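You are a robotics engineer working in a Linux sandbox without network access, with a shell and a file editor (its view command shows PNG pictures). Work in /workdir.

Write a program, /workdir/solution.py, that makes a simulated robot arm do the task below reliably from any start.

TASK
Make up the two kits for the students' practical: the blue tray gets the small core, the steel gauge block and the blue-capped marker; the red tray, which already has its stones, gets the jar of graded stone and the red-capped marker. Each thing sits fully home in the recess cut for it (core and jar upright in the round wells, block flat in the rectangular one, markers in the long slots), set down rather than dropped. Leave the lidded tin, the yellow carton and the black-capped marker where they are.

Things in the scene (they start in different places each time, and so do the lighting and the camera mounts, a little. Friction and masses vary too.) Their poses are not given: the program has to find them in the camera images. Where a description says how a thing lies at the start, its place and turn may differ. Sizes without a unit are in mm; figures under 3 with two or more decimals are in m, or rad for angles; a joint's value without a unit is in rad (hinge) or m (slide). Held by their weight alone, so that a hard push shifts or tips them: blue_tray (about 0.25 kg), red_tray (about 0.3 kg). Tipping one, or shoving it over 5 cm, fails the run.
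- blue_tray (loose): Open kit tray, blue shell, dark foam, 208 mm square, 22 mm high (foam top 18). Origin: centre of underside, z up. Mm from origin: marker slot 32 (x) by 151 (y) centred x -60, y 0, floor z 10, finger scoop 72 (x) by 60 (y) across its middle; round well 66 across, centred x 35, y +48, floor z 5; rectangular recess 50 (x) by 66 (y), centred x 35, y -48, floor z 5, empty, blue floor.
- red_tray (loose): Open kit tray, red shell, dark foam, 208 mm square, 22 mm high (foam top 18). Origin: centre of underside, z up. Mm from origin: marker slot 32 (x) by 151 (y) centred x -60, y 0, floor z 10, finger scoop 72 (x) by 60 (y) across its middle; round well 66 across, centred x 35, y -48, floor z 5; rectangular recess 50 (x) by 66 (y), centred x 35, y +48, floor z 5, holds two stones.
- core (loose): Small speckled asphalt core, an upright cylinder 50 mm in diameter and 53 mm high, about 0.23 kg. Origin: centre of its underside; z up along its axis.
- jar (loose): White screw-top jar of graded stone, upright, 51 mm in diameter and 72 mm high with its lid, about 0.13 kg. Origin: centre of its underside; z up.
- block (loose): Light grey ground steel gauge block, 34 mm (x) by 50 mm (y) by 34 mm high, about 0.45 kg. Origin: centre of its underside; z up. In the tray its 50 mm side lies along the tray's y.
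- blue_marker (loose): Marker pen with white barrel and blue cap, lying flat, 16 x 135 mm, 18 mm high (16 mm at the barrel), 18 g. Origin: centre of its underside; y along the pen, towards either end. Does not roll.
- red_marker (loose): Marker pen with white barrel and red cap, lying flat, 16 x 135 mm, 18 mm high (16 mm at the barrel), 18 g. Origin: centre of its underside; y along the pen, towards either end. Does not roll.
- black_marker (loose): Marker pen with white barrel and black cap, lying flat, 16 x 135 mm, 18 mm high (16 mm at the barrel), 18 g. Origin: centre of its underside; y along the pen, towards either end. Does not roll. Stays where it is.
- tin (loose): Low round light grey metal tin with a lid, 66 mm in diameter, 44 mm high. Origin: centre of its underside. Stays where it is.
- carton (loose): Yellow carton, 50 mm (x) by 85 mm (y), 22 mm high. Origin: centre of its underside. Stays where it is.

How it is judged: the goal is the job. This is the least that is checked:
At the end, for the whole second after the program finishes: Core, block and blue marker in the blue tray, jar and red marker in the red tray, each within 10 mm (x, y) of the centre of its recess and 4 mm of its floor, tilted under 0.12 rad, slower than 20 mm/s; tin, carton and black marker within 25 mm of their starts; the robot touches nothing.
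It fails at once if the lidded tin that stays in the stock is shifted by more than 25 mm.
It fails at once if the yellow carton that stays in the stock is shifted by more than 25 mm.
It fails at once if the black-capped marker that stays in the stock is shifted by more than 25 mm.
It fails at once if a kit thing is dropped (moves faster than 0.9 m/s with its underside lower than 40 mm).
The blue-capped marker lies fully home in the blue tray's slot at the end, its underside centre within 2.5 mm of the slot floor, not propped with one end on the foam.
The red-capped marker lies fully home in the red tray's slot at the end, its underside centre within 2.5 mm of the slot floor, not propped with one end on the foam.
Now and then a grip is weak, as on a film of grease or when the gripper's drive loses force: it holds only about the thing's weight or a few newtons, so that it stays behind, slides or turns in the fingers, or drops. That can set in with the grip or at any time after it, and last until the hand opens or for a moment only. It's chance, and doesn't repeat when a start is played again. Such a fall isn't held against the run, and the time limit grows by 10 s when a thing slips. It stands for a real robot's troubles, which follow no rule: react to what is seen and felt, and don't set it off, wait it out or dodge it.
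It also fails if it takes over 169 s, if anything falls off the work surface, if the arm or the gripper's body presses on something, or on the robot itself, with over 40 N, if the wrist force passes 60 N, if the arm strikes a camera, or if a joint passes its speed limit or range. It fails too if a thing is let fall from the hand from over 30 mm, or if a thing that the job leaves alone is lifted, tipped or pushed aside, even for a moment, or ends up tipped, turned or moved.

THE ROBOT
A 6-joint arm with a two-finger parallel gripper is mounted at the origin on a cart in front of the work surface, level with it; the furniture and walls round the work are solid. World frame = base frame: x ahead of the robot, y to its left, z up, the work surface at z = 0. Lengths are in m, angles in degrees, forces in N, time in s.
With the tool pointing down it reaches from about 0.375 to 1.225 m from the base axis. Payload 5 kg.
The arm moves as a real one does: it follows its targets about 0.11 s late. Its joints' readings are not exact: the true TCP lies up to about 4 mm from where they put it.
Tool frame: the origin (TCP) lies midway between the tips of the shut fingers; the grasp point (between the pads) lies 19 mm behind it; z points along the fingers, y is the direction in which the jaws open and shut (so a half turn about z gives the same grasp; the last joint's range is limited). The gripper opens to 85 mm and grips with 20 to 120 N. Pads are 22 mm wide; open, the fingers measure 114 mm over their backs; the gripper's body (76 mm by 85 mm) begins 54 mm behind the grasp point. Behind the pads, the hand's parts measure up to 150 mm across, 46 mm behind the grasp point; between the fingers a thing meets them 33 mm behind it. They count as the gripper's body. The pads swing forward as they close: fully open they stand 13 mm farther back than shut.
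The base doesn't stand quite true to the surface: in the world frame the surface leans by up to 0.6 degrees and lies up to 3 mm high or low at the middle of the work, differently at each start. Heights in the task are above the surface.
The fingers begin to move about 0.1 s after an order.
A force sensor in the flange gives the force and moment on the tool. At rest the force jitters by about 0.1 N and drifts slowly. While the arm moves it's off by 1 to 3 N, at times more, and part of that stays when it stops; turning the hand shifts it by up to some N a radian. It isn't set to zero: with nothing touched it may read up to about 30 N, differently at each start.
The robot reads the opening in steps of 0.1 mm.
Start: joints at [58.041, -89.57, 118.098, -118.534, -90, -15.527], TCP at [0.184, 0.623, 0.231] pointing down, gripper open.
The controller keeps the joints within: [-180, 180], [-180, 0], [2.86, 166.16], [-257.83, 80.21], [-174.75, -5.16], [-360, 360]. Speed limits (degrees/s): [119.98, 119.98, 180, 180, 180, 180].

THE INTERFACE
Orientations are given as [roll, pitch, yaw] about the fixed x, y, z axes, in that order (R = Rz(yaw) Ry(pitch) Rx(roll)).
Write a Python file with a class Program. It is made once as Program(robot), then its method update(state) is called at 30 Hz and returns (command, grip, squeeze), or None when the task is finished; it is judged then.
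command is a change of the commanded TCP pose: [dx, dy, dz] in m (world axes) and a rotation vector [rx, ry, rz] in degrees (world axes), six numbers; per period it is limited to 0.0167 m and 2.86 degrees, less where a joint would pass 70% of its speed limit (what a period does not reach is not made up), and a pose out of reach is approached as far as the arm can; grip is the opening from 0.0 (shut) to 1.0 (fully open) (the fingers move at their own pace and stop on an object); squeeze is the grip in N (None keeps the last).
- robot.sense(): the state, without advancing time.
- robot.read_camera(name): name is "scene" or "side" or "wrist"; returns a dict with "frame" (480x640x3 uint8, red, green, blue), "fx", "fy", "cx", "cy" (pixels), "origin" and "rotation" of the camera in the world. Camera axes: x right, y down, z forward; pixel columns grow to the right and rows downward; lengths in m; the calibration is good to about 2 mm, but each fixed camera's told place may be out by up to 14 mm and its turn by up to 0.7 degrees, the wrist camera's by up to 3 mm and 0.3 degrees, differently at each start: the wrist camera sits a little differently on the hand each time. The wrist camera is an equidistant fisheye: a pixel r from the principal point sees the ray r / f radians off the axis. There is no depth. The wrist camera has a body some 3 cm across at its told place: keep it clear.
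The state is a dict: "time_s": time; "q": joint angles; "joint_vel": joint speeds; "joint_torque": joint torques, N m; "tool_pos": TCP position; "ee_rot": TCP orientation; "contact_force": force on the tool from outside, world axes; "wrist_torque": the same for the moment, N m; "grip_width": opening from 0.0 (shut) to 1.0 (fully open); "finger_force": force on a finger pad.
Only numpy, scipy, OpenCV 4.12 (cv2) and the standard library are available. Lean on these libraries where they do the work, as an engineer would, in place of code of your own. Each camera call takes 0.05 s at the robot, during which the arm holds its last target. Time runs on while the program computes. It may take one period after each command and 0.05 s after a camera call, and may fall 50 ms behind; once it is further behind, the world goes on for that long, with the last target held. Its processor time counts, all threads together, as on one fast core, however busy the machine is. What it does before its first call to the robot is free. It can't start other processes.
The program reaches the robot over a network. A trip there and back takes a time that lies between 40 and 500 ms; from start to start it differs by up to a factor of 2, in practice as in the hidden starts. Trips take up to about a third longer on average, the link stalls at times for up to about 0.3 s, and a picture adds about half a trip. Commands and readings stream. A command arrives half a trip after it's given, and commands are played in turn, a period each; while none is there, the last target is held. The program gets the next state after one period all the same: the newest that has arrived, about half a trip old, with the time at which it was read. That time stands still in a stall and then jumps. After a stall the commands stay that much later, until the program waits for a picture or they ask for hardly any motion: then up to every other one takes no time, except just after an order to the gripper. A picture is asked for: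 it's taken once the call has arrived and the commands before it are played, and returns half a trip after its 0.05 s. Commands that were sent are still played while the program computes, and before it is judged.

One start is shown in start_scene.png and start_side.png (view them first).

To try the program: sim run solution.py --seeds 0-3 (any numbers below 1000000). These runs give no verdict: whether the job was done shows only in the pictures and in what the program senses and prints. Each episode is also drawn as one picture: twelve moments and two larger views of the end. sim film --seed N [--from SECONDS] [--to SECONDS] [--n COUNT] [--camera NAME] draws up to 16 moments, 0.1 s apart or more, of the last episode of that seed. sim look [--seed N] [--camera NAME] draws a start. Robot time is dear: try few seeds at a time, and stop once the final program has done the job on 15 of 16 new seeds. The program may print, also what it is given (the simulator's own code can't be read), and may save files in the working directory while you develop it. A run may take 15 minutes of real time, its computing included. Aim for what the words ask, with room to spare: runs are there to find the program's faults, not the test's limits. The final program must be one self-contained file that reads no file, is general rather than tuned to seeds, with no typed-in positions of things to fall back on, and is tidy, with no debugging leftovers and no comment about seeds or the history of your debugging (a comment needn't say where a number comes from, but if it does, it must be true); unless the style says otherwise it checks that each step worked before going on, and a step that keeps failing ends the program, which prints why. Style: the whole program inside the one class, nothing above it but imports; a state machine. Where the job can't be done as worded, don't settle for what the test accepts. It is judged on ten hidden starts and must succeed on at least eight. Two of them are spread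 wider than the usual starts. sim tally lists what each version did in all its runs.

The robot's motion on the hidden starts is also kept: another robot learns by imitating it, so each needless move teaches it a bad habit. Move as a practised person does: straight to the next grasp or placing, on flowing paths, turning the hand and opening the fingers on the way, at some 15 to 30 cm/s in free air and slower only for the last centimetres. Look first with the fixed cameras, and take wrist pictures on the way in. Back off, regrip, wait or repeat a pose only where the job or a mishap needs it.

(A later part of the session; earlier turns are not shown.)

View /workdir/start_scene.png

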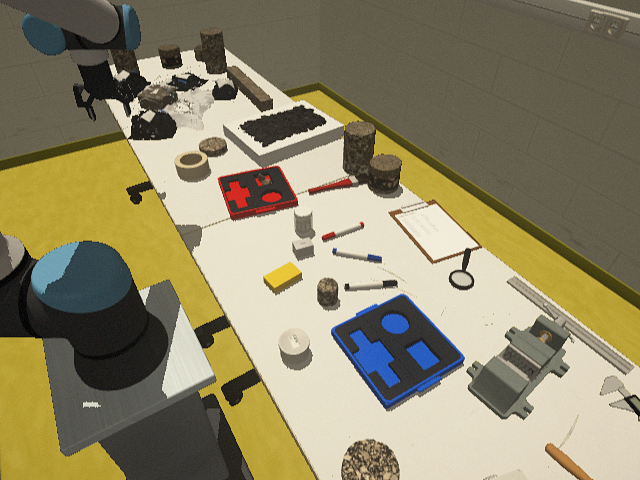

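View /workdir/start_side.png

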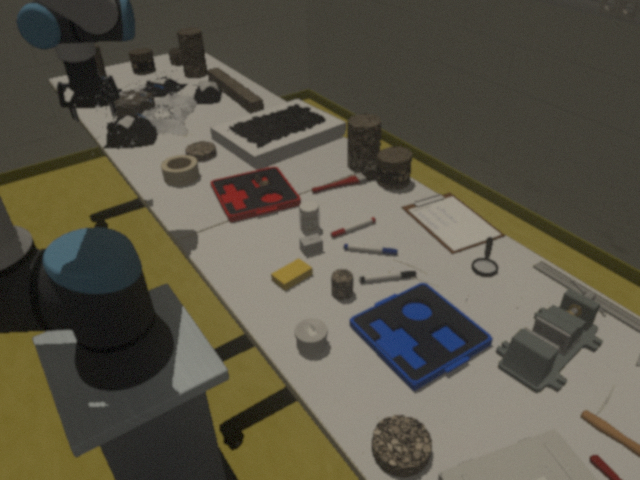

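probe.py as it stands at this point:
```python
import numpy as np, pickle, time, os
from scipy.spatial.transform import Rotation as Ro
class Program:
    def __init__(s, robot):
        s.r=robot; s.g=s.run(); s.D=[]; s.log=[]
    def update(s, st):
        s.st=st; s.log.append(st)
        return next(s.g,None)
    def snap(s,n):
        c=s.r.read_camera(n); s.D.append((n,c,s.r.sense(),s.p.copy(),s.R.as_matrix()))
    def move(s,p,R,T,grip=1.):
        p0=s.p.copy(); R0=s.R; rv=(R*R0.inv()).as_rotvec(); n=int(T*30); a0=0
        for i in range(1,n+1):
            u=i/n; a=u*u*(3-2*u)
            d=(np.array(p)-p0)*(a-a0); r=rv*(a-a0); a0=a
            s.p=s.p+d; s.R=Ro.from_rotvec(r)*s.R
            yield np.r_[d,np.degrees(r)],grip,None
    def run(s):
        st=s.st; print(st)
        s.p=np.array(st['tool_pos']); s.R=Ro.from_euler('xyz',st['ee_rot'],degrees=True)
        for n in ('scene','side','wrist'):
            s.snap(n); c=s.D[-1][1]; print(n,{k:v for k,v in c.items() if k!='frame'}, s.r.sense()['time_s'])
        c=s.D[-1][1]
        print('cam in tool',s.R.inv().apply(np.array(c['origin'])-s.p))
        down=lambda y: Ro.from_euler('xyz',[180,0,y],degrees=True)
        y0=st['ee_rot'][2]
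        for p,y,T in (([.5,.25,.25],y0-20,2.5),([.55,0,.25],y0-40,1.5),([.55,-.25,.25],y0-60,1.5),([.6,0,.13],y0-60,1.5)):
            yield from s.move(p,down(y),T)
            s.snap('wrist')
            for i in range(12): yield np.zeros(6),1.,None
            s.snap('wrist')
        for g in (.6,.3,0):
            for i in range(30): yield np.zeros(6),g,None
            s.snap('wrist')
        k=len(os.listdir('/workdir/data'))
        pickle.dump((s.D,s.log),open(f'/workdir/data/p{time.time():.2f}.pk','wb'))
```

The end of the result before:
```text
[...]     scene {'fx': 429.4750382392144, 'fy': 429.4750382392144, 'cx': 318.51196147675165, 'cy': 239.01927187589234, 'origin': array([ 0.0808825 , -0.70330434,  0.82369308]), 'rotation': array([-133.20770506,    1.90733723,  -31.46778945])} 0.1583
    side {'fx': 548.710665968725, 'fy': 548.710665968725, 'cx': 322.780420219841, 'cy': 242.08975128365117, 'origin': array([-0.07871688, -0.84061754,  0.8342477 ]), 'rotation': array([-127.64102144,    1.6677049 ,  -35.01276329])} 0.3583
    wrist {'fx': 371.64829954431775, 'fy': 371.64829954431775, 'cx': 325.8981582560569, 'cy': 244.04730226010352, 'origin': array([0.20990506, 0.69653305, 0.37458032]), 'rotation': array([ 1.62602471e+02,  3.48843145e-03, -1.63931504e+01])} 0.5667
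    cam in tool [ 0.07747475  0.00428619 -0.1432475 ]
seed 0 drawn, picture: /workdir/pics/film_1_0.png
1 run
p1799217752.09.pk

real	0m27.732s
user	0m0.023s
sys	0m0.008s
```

```bash
cd /workdir; python3 -c "
import cv2,numpy as np,pickle,glob
D,log=pickle.load(open(glob.glob('data/p*')[0],'rb'))
from scipy.spatial.transform import Rotation as Ro
im=[]
for n,c,st,p,R in D[3:]:
  Rc=Ro.from_euler('xyz',c['rotation'],degrees=True).as_matrix()
  print(st['time_s'],st['tool_pos']-p,R.T@(c['origin']-p),Ro.from_matrix(R.T@Rc).as_euler('xyz',degrees=True),st['grip_width'],st['contact_force'])
  im.append(c['frame'][...,::-1])
cv2.imwrite('m.png',np.vstack([np.hstack([im[1],im[3],im[5]]),np.hstack([im[7],im[8],im[10]])]))
print([round(s['time_s'],3) for s in log[:120]])
"
```

View /workdir/m.png

View /workdir/pics/film_1_0.png

```text
3.275 [-2.86895710e-04  3.58915286e-04 -1.46807390e-05] [ 0.07823208  0.00110931 -0.14312696] [-1.74021665e+01 -3.14582446e-03  8.98426755e+01] 0.9995081967213115 [  5.27825668   7.10278799 -12.07550529]
3.8833 [-2.16176237e-05  2.17780734e-05  9.38549555e-06] [ 0.07747084  0.00427869 -0.14324724] [-1.74012193e+01 -4.67996024e-03  8.99628516e+01] 0.9995081967213115 [  4.85882464   6.96106777 -12.15308126]
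5.5833 [-1.24015000e-04  7.70028036e-04  1.37739332e-05] [ 0.07919174 -0.00019456 -0.14324062] [-1.74034788e+01 -3.64476974e-03  8.96231119e+01] 0.9995081967213115 [  6.38601614   5.60420786 -12.25949852]
6.1917 [-2.72791064e-06  1.57015687e-05  3.03414281e-05] [ 0.07746451  0.00427267 -0.14324693] [-1.74012304e+01 -4.70371428e-03  8.99628698e+01] 0.9995081967213115 [  6.43934132   5.98806166 -12.84435886]
7.9 [-1.63455264e-05  6.22590098e-04 -3.21822511e-05] [ 0.0785129  -0.00031284 -0.14324162] [-1.74030519e+01 -3.70052204e-03  8.96218418e+01] 0.9995081967213115 [  7.42367532   4.72076694 -12.18347148]
8.5 [-1.51025386e-05  2.68243684e-05 -1.28984209e-05] [ 0.07745674  0.00426895 -0.14324695] [-1.74012270e+01 -4.69559793e-03  8.99628613e+01] 0.9995081967213115 [  7.82375527   4.83885096 -12.30333707]
10.2083 [-0.00023954 -0.00059111  0.00024516] [ 0.07576206  0.00773235 -0.14496436] [-1.74161100e+01 -1.68329375e-02  8.99478419e+01] 0.9995081967213115 [  7.11762317   4.44596753 -12.77284767]
10.8167 [-4.91299406e-06  9.69664830e-06  2.05544126e-05] [ 0.0774572   0.00426818 -0.14324683] [-1.74012421e+01 -4.68914342e-03  8.99627645e+01] 0.9995081967213115 [  7.32616254   3.94565912 -12.33383719]
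12.0167 [1.64047145e-05 2.40788484e-05 4.18454612e-05] [ 0.07745704  0.00426863 -0.14324713] [-1.74012179e+01 -4.67675308e-03  8.99628284e+01] 0.5993911007025762 [  7.47011456   3.93087163 -12.45948251]
13.225 [1.06748347e-05 2.21572997e-05 8.58710951e-06] [ 0.07745704  0.00426864 -0.14324713] [-1.74012238e+01 -4.67104322e-03  8.99628258e+01] 0.2996955503512881 [  7.14158492   3.5878646  -12.15917664]
14.4333 [-1.13606904e-05  4.39009064e-05  1.15664147e-05] [ 0.07745699  0.00426863 -0.14324706] [-1.74012229e+01 -4.66745552e-03  8.99628286e+01] 0.0 [  7.39424621   3.48502329 -12.64618866]
[0.0, 0.6, 0.633, 0.667, 0.7, 0.733, 0.767, 0.8, 0.833, 0.867, 0.9, 0.933, 0.967, 1.0, 1.033, 1.067, 1.1, 1.133, 1.167, 1.2, 1.233, 1.267, 1.3, 1.333, 1.367, 1.4, 1.433, 1.467, 1.5, 1.533, 1.567, 1.6, 1.633, 1.667, 1.7, 1.733, 1.767, 1.8, 1.833, 1.867, 1.9, 1.933, 1.967, 2.0, 2.033, 2.067, 2.1, 2.133, 2.167, 2.2, 2.233, 2.267, 2.3, 2.333, 2.367, 2.4, 2.433, 2.467, 2.5, 2.533, 2.567, 2.6, 2.633, 2.667, 2.7, 2.733, 2.767, 2.8, 2.833, 2.867, 2.9, 2.933, 2.967, 3.0, 3.033, 3.067, 3.308, 3.342, 3.375, 3.408, 3.442, 3.475, 3.508, 3.542, 3.575, 3.608, 3.642, 3.675, 3.917, 3.95, 3.983, 4.017, 4.05, 4.083, 4.117, 4.15, 4.183, 4.217, 4.25, 4.283, 4.317, 4.35, 4.383, 4.417, 4.45, 4.483, 4.517, 4.55, 4.583, 4.617, 4.65, 4.683, 4.717, 4.75, 4.783, 4.817, 4.85, 4.883, 4.917, 4.95]
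```

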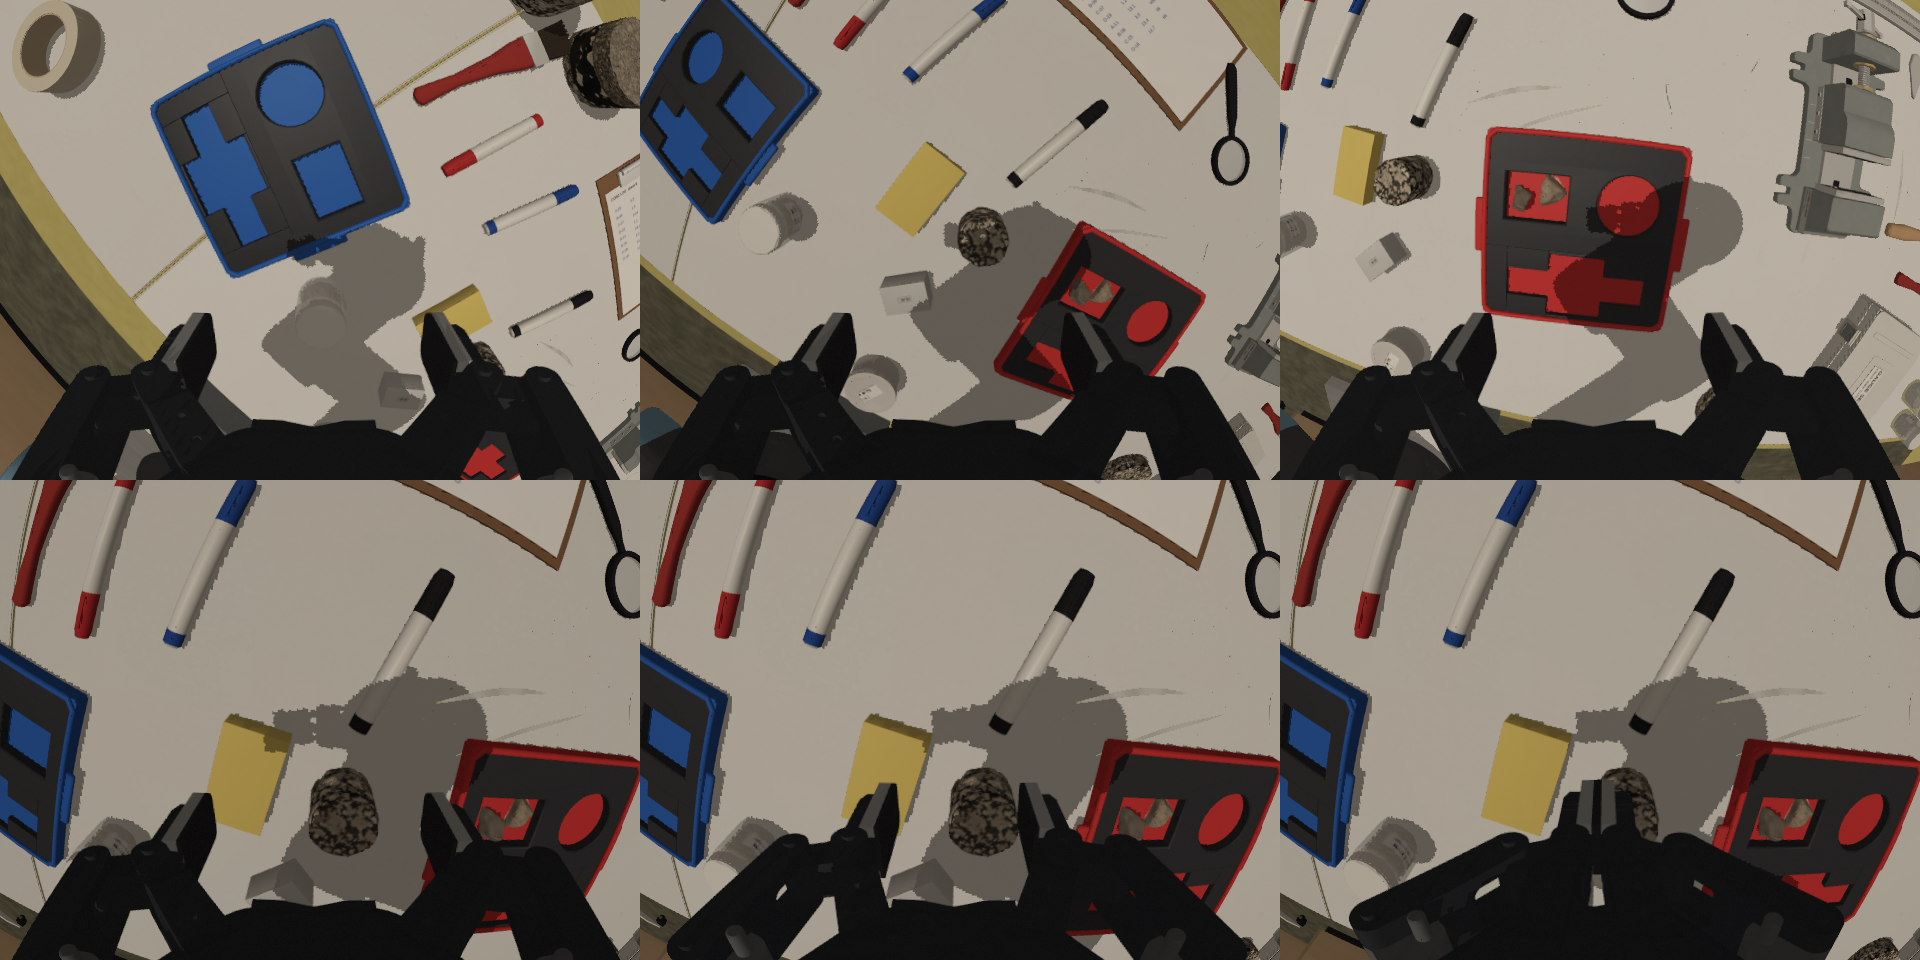

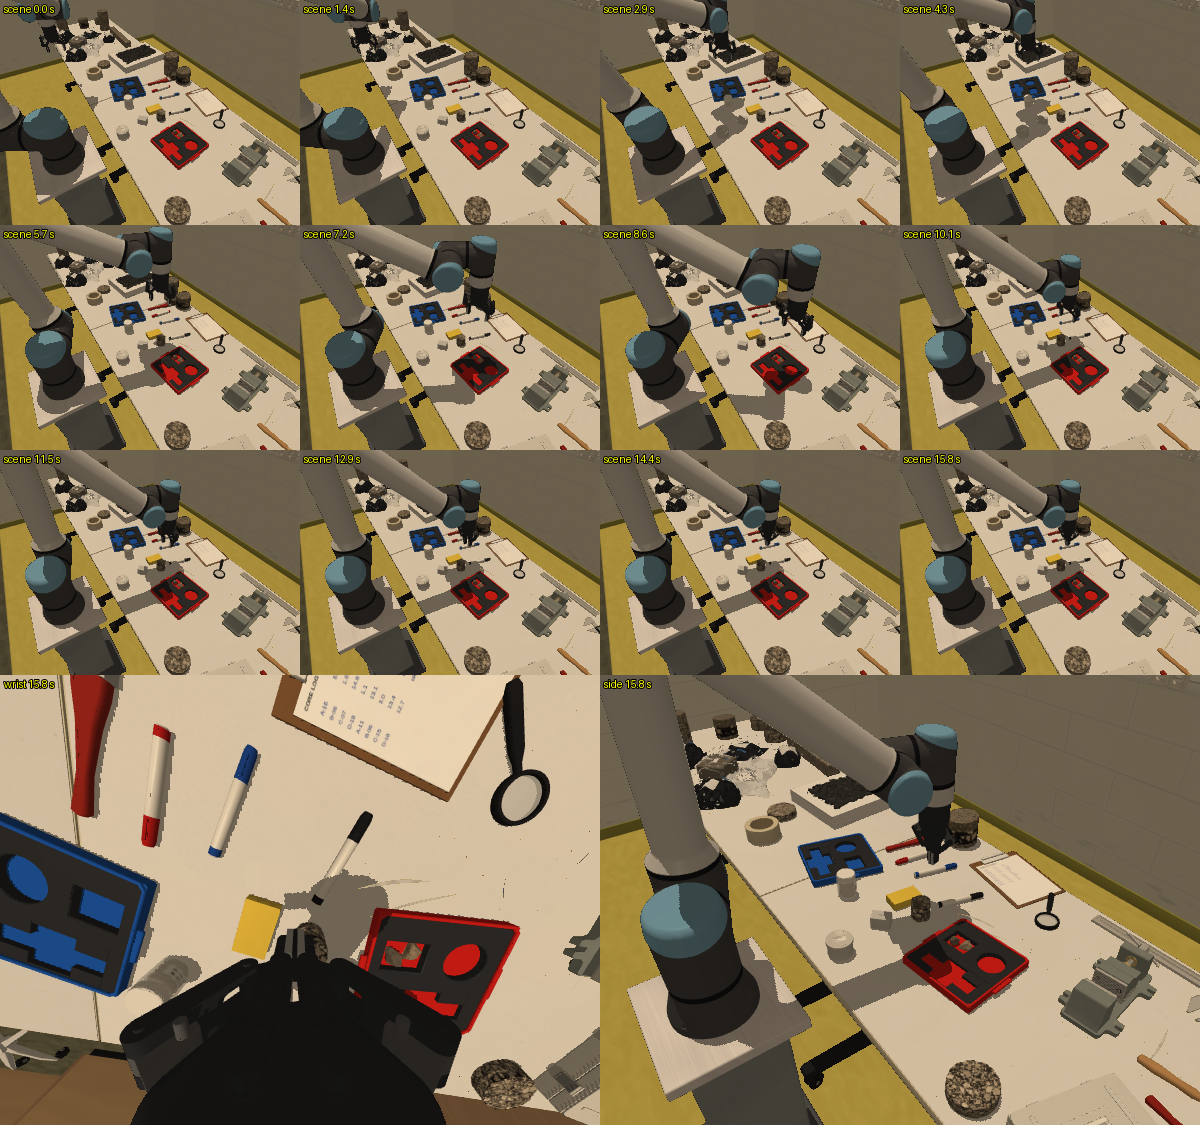

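```bash
cd /workdir; rm data/*; python3 - <<'E'
s=open('probe.py').read()
a=s.index("    def run(s):")
s=s[:a]+'''    def run(s):
        st=s.st
        s.p=np.array(st['tool_pos']); s.R=Ro.from_euler('xyz',st['ee_rot'],degrees=True)
        for n in ('scene','side'): s.snap(n)
        down=lambda y: Ro.from_euler('xyz',[180,0,y],degrees=True)
        for p,y,T in (([.53,.08,.22],20,2.2),([.58,0,.13],-30,1.)):
            yield from s.move(p,down(y),T)
            s.snap('wrist')
        k=int(abs(s.D[0][1]['origin'][0])*1e6)
        print(k,[round(d[2]['time_s'],2) for d in s.D])
        pickle.dump((s.D,s.log),open(f'/workdir/data/p{k}.pk','wb'))
'''
open('probe.py','w').write(s)
E
time sim run probe.py --seeds 0-15 > o.txt; grep -A0 -E "^seed [0-9]+:|^    [0-9]" o.txt | grep -v '^--'
python3 - <<'E'
import re,os
t=open('/workdir/o.txt').read()
for s,k in re.findall(r'seed (\d+): .*?printed:\s+(\d+)',t,re.S): os.rename(f'/workdir/data/p{k}.pk',f'/workdir/data/s{s}.pk')
E
```

```text
seed 0: ran (5.33 s)
    80882 [0.16, 0.36, 2.77, 3.98]
seed 1: ran (5.37 s)
    107175 [0.17, 0.38, 2.8, 4.02]
seed 2: ran (5.24 s)
    72060 [0.14, 0.33, 2.72, 3.9]
seed 3: ran (5.22 s)
    77468 [0.13, 0.32, 2.69, 3.88]
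seed 4: ran (5.38 s)
    96314 [0.17, 0.38, 2.81, 4.03]
seed 5: ran (5.29 s)
    91609 [0.15, 0.34, 2.74, 3.94]
seed 6: ran (5.41 s)
    106422 [0.17, 0.4, 2.83, 4.05]
seed 7: ran (5.43 s)
    60852 [0.17, 0.41, 2.84, 4.08]
seed 8: ran (5.2 s)
    73398 [0.13, 0.31, 2.68, 3.86]
seed 9: ran (5.28 s)
    77919 [0.15, 0.34, 2.74, 3.94]
seed 10: ran (5.36 s)
    73059 [0.17, 0.38, 2.79, 4.01]
seed 11: ran (5.38 s)
    63327 [0.17, 0.38, 2.81, 4.03]
seed 12: ran (5.27 s)
    90082 [0.15, 0.33, 2.73, 3.92]
seed 13: ran (5.56 s)
    86143 [0.19, 0.46, 2.92, 4.19]
seed 14: ran (5.19 s)
    80258 [0.13, 0.3, 2.67, 3.85]
seed 15: ran (5.3 s)
    58047 [0.15, 0.35, 2.75, 3.95]

real	2m5.092s
user	0m0.045s
sys	0m0.012s
```

```bash
cd /workdir; cat > util.py <<'E'
import cv2,numpy as np,pickle
def load(s): return pickle.load(open(f'/workdir/data/s{s}.pk','rb'))[0]
def grid(ims,n):
    ims=list(ims)
    while len(ims)%n: ims.append(np.zeros_like(ims[0]))
    return np.vstack([np.hstack(ims[i:i+n]) for i in range(0,len(ims),n)])
E
python3 -c "
from util import *
cv2.imwrite('m.png',grid([cv2.resize(load(s)[0][1]['frame'][140:400,190:510,::-1],None,fx=2,fy=2,interpolation=cv2.INTER_CUBIC) for s in range(6,15)],3))
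cv2.imwrite('m2.png',grid([load(s)[2][1]['frame'][...,::-1] for s in range(1,13)],3))
"
```

View /workdir/m.png

View /workdir/m2.png

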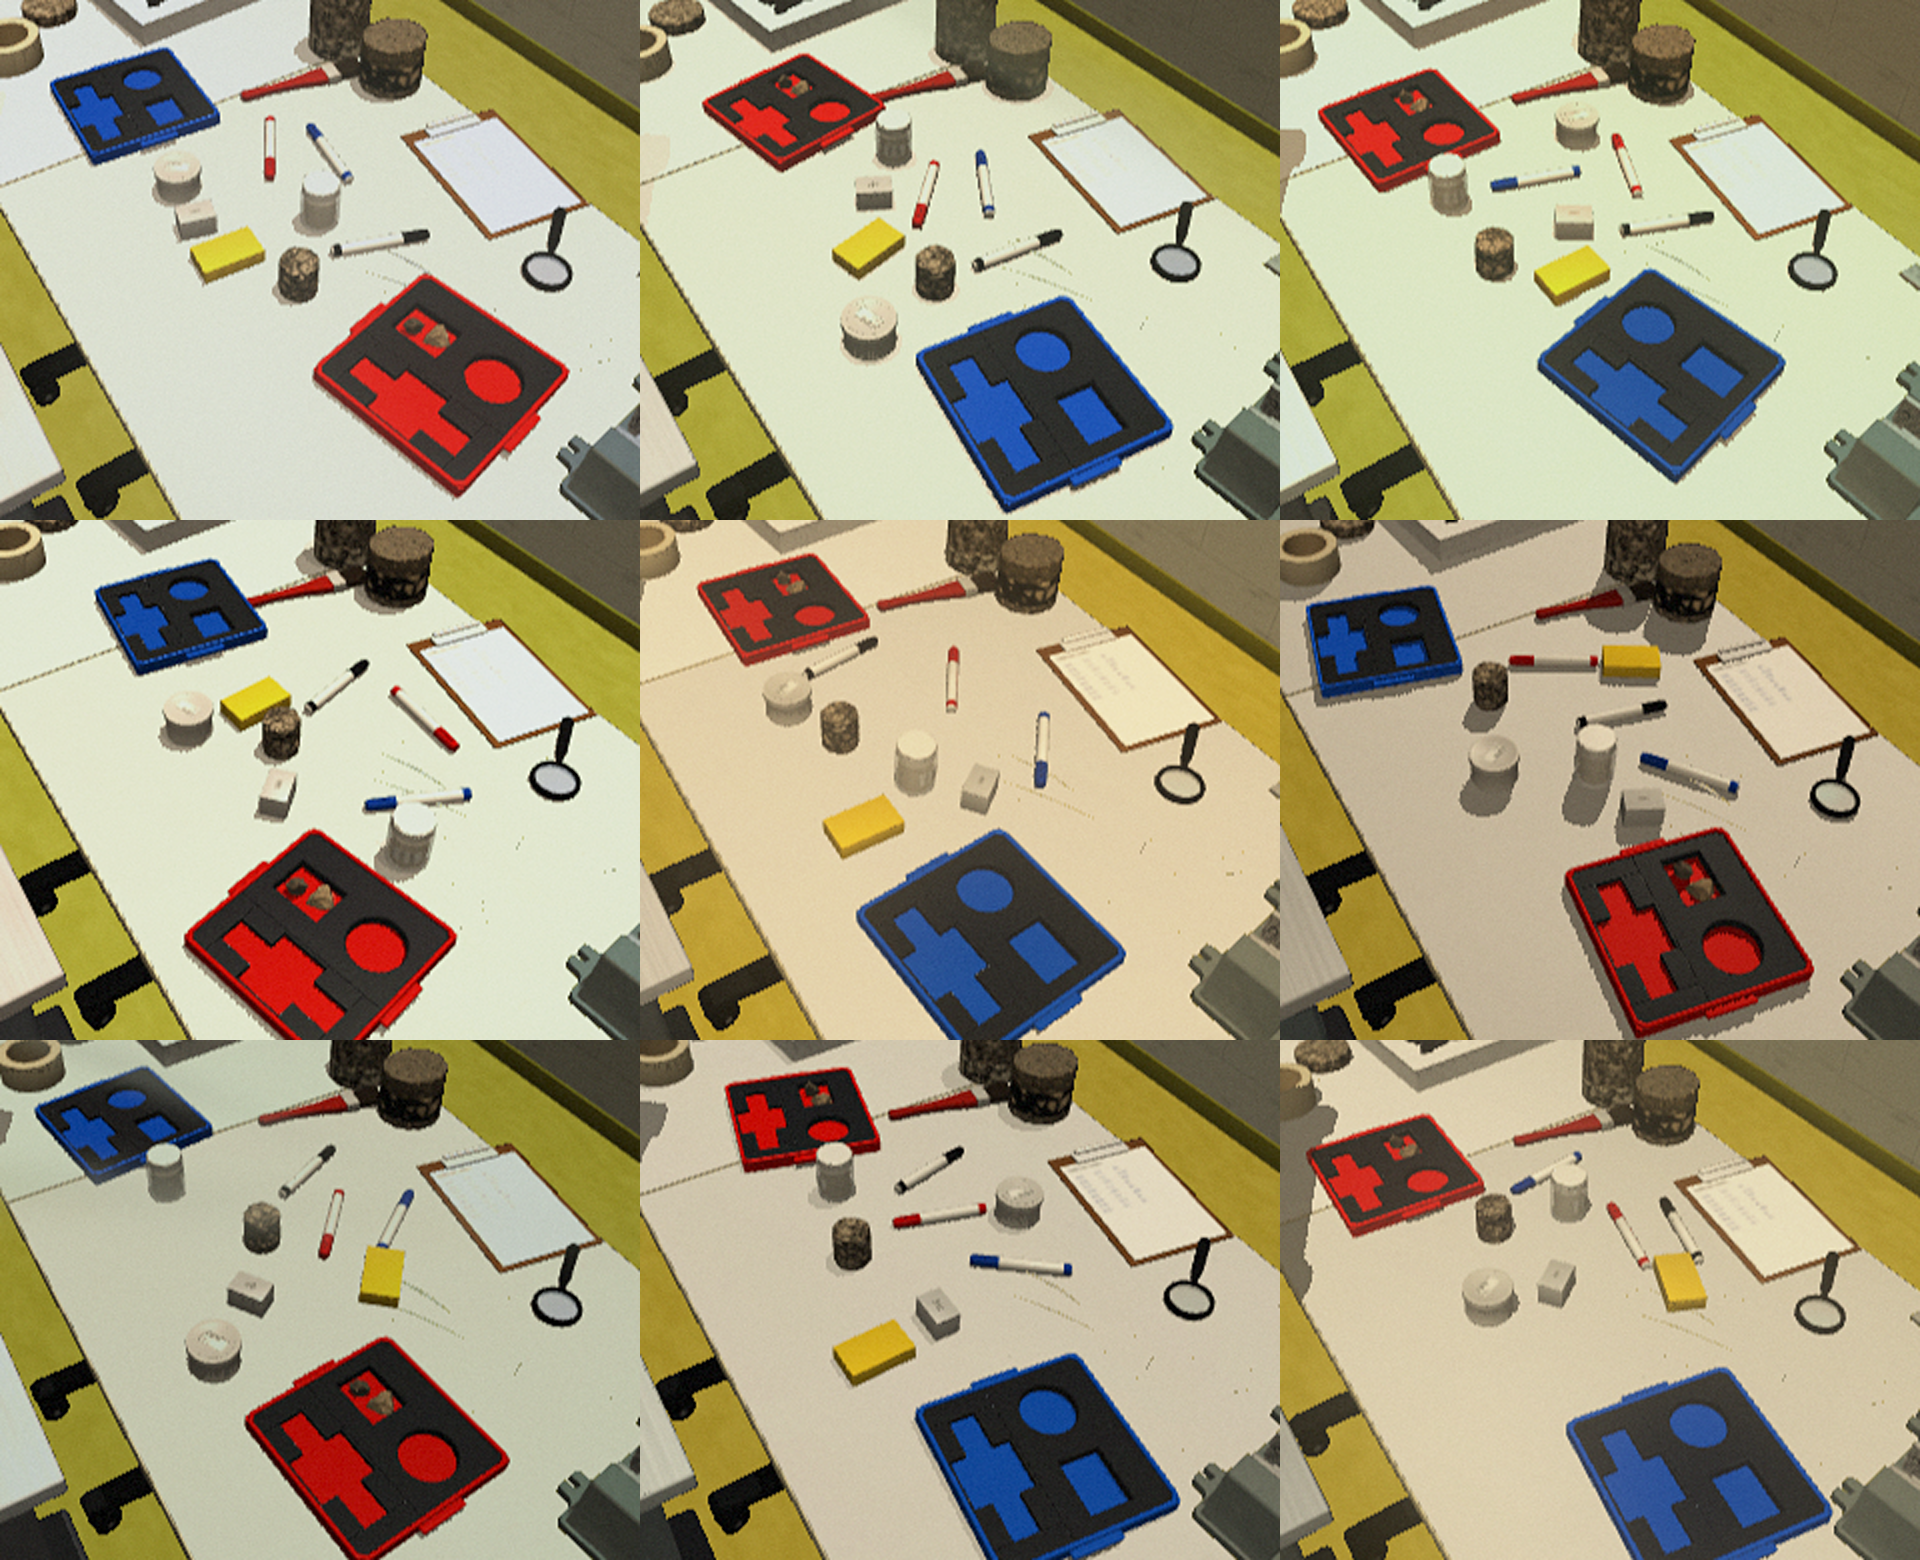

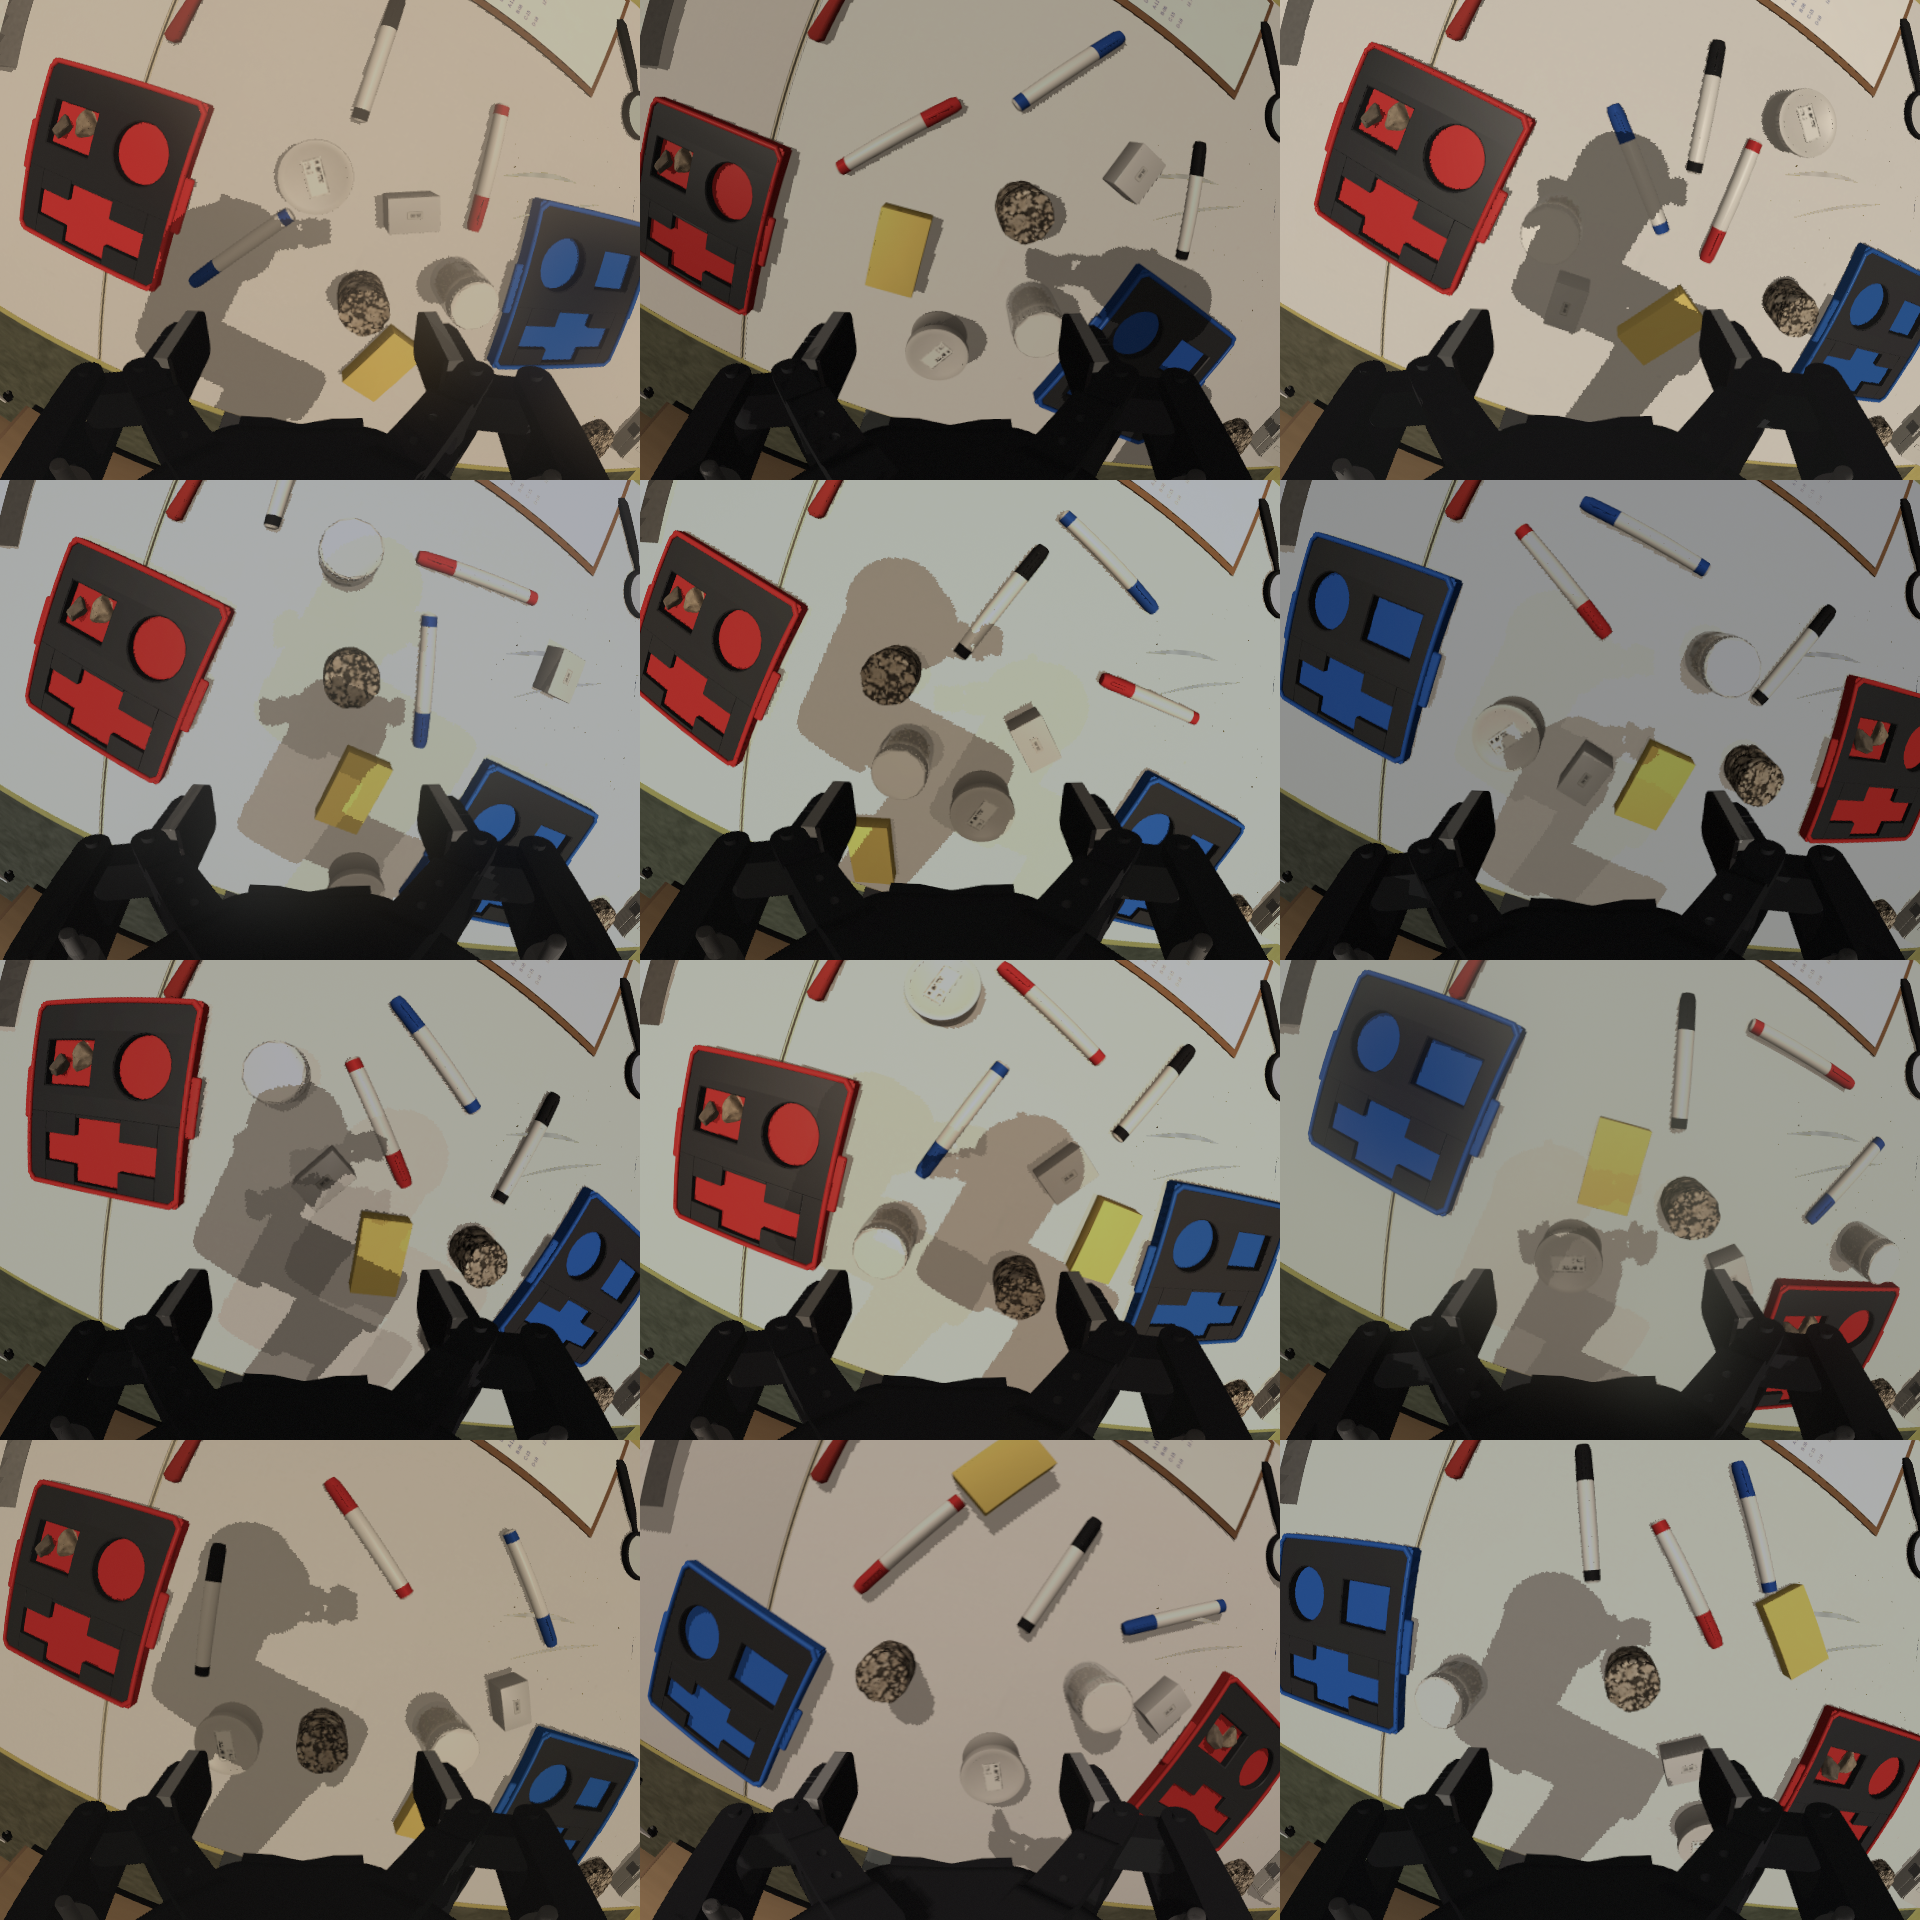

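```bash
cd /workdir; python3 -c "
from util import *
def c(s,k,x,y,r=80):
  f=load(s)[k][1]['frame'][...,::-1]; f=cv2.copyMakeBorder(f,100,100,100,100,0)[y+100-r:y+100+r,x+100-r:x+100+r]
  return cv2.resize(np.clip(f*1.3,0,255).astype('uint8'),(480,480),interpolation=cv2.INTER_CUBIC)
cv2.imwrite('m.png',grid([c(1,2,450,280,60),c(4,2,350,75,60),c(3,2,275,260,70),c(5,2,300,290,90),c(11,2,490,260,70),c(2,2,260,135),c(8,2,300,60),c(7,2,300,170,90)],4))
cv2.imwrite('m2.png',grid([load(s)[3][1]['frame'][...,::-1] for s in (1,2,3,5,6,10)],3))
"
```

View /workdir/m.png

View /workdir/m2.png

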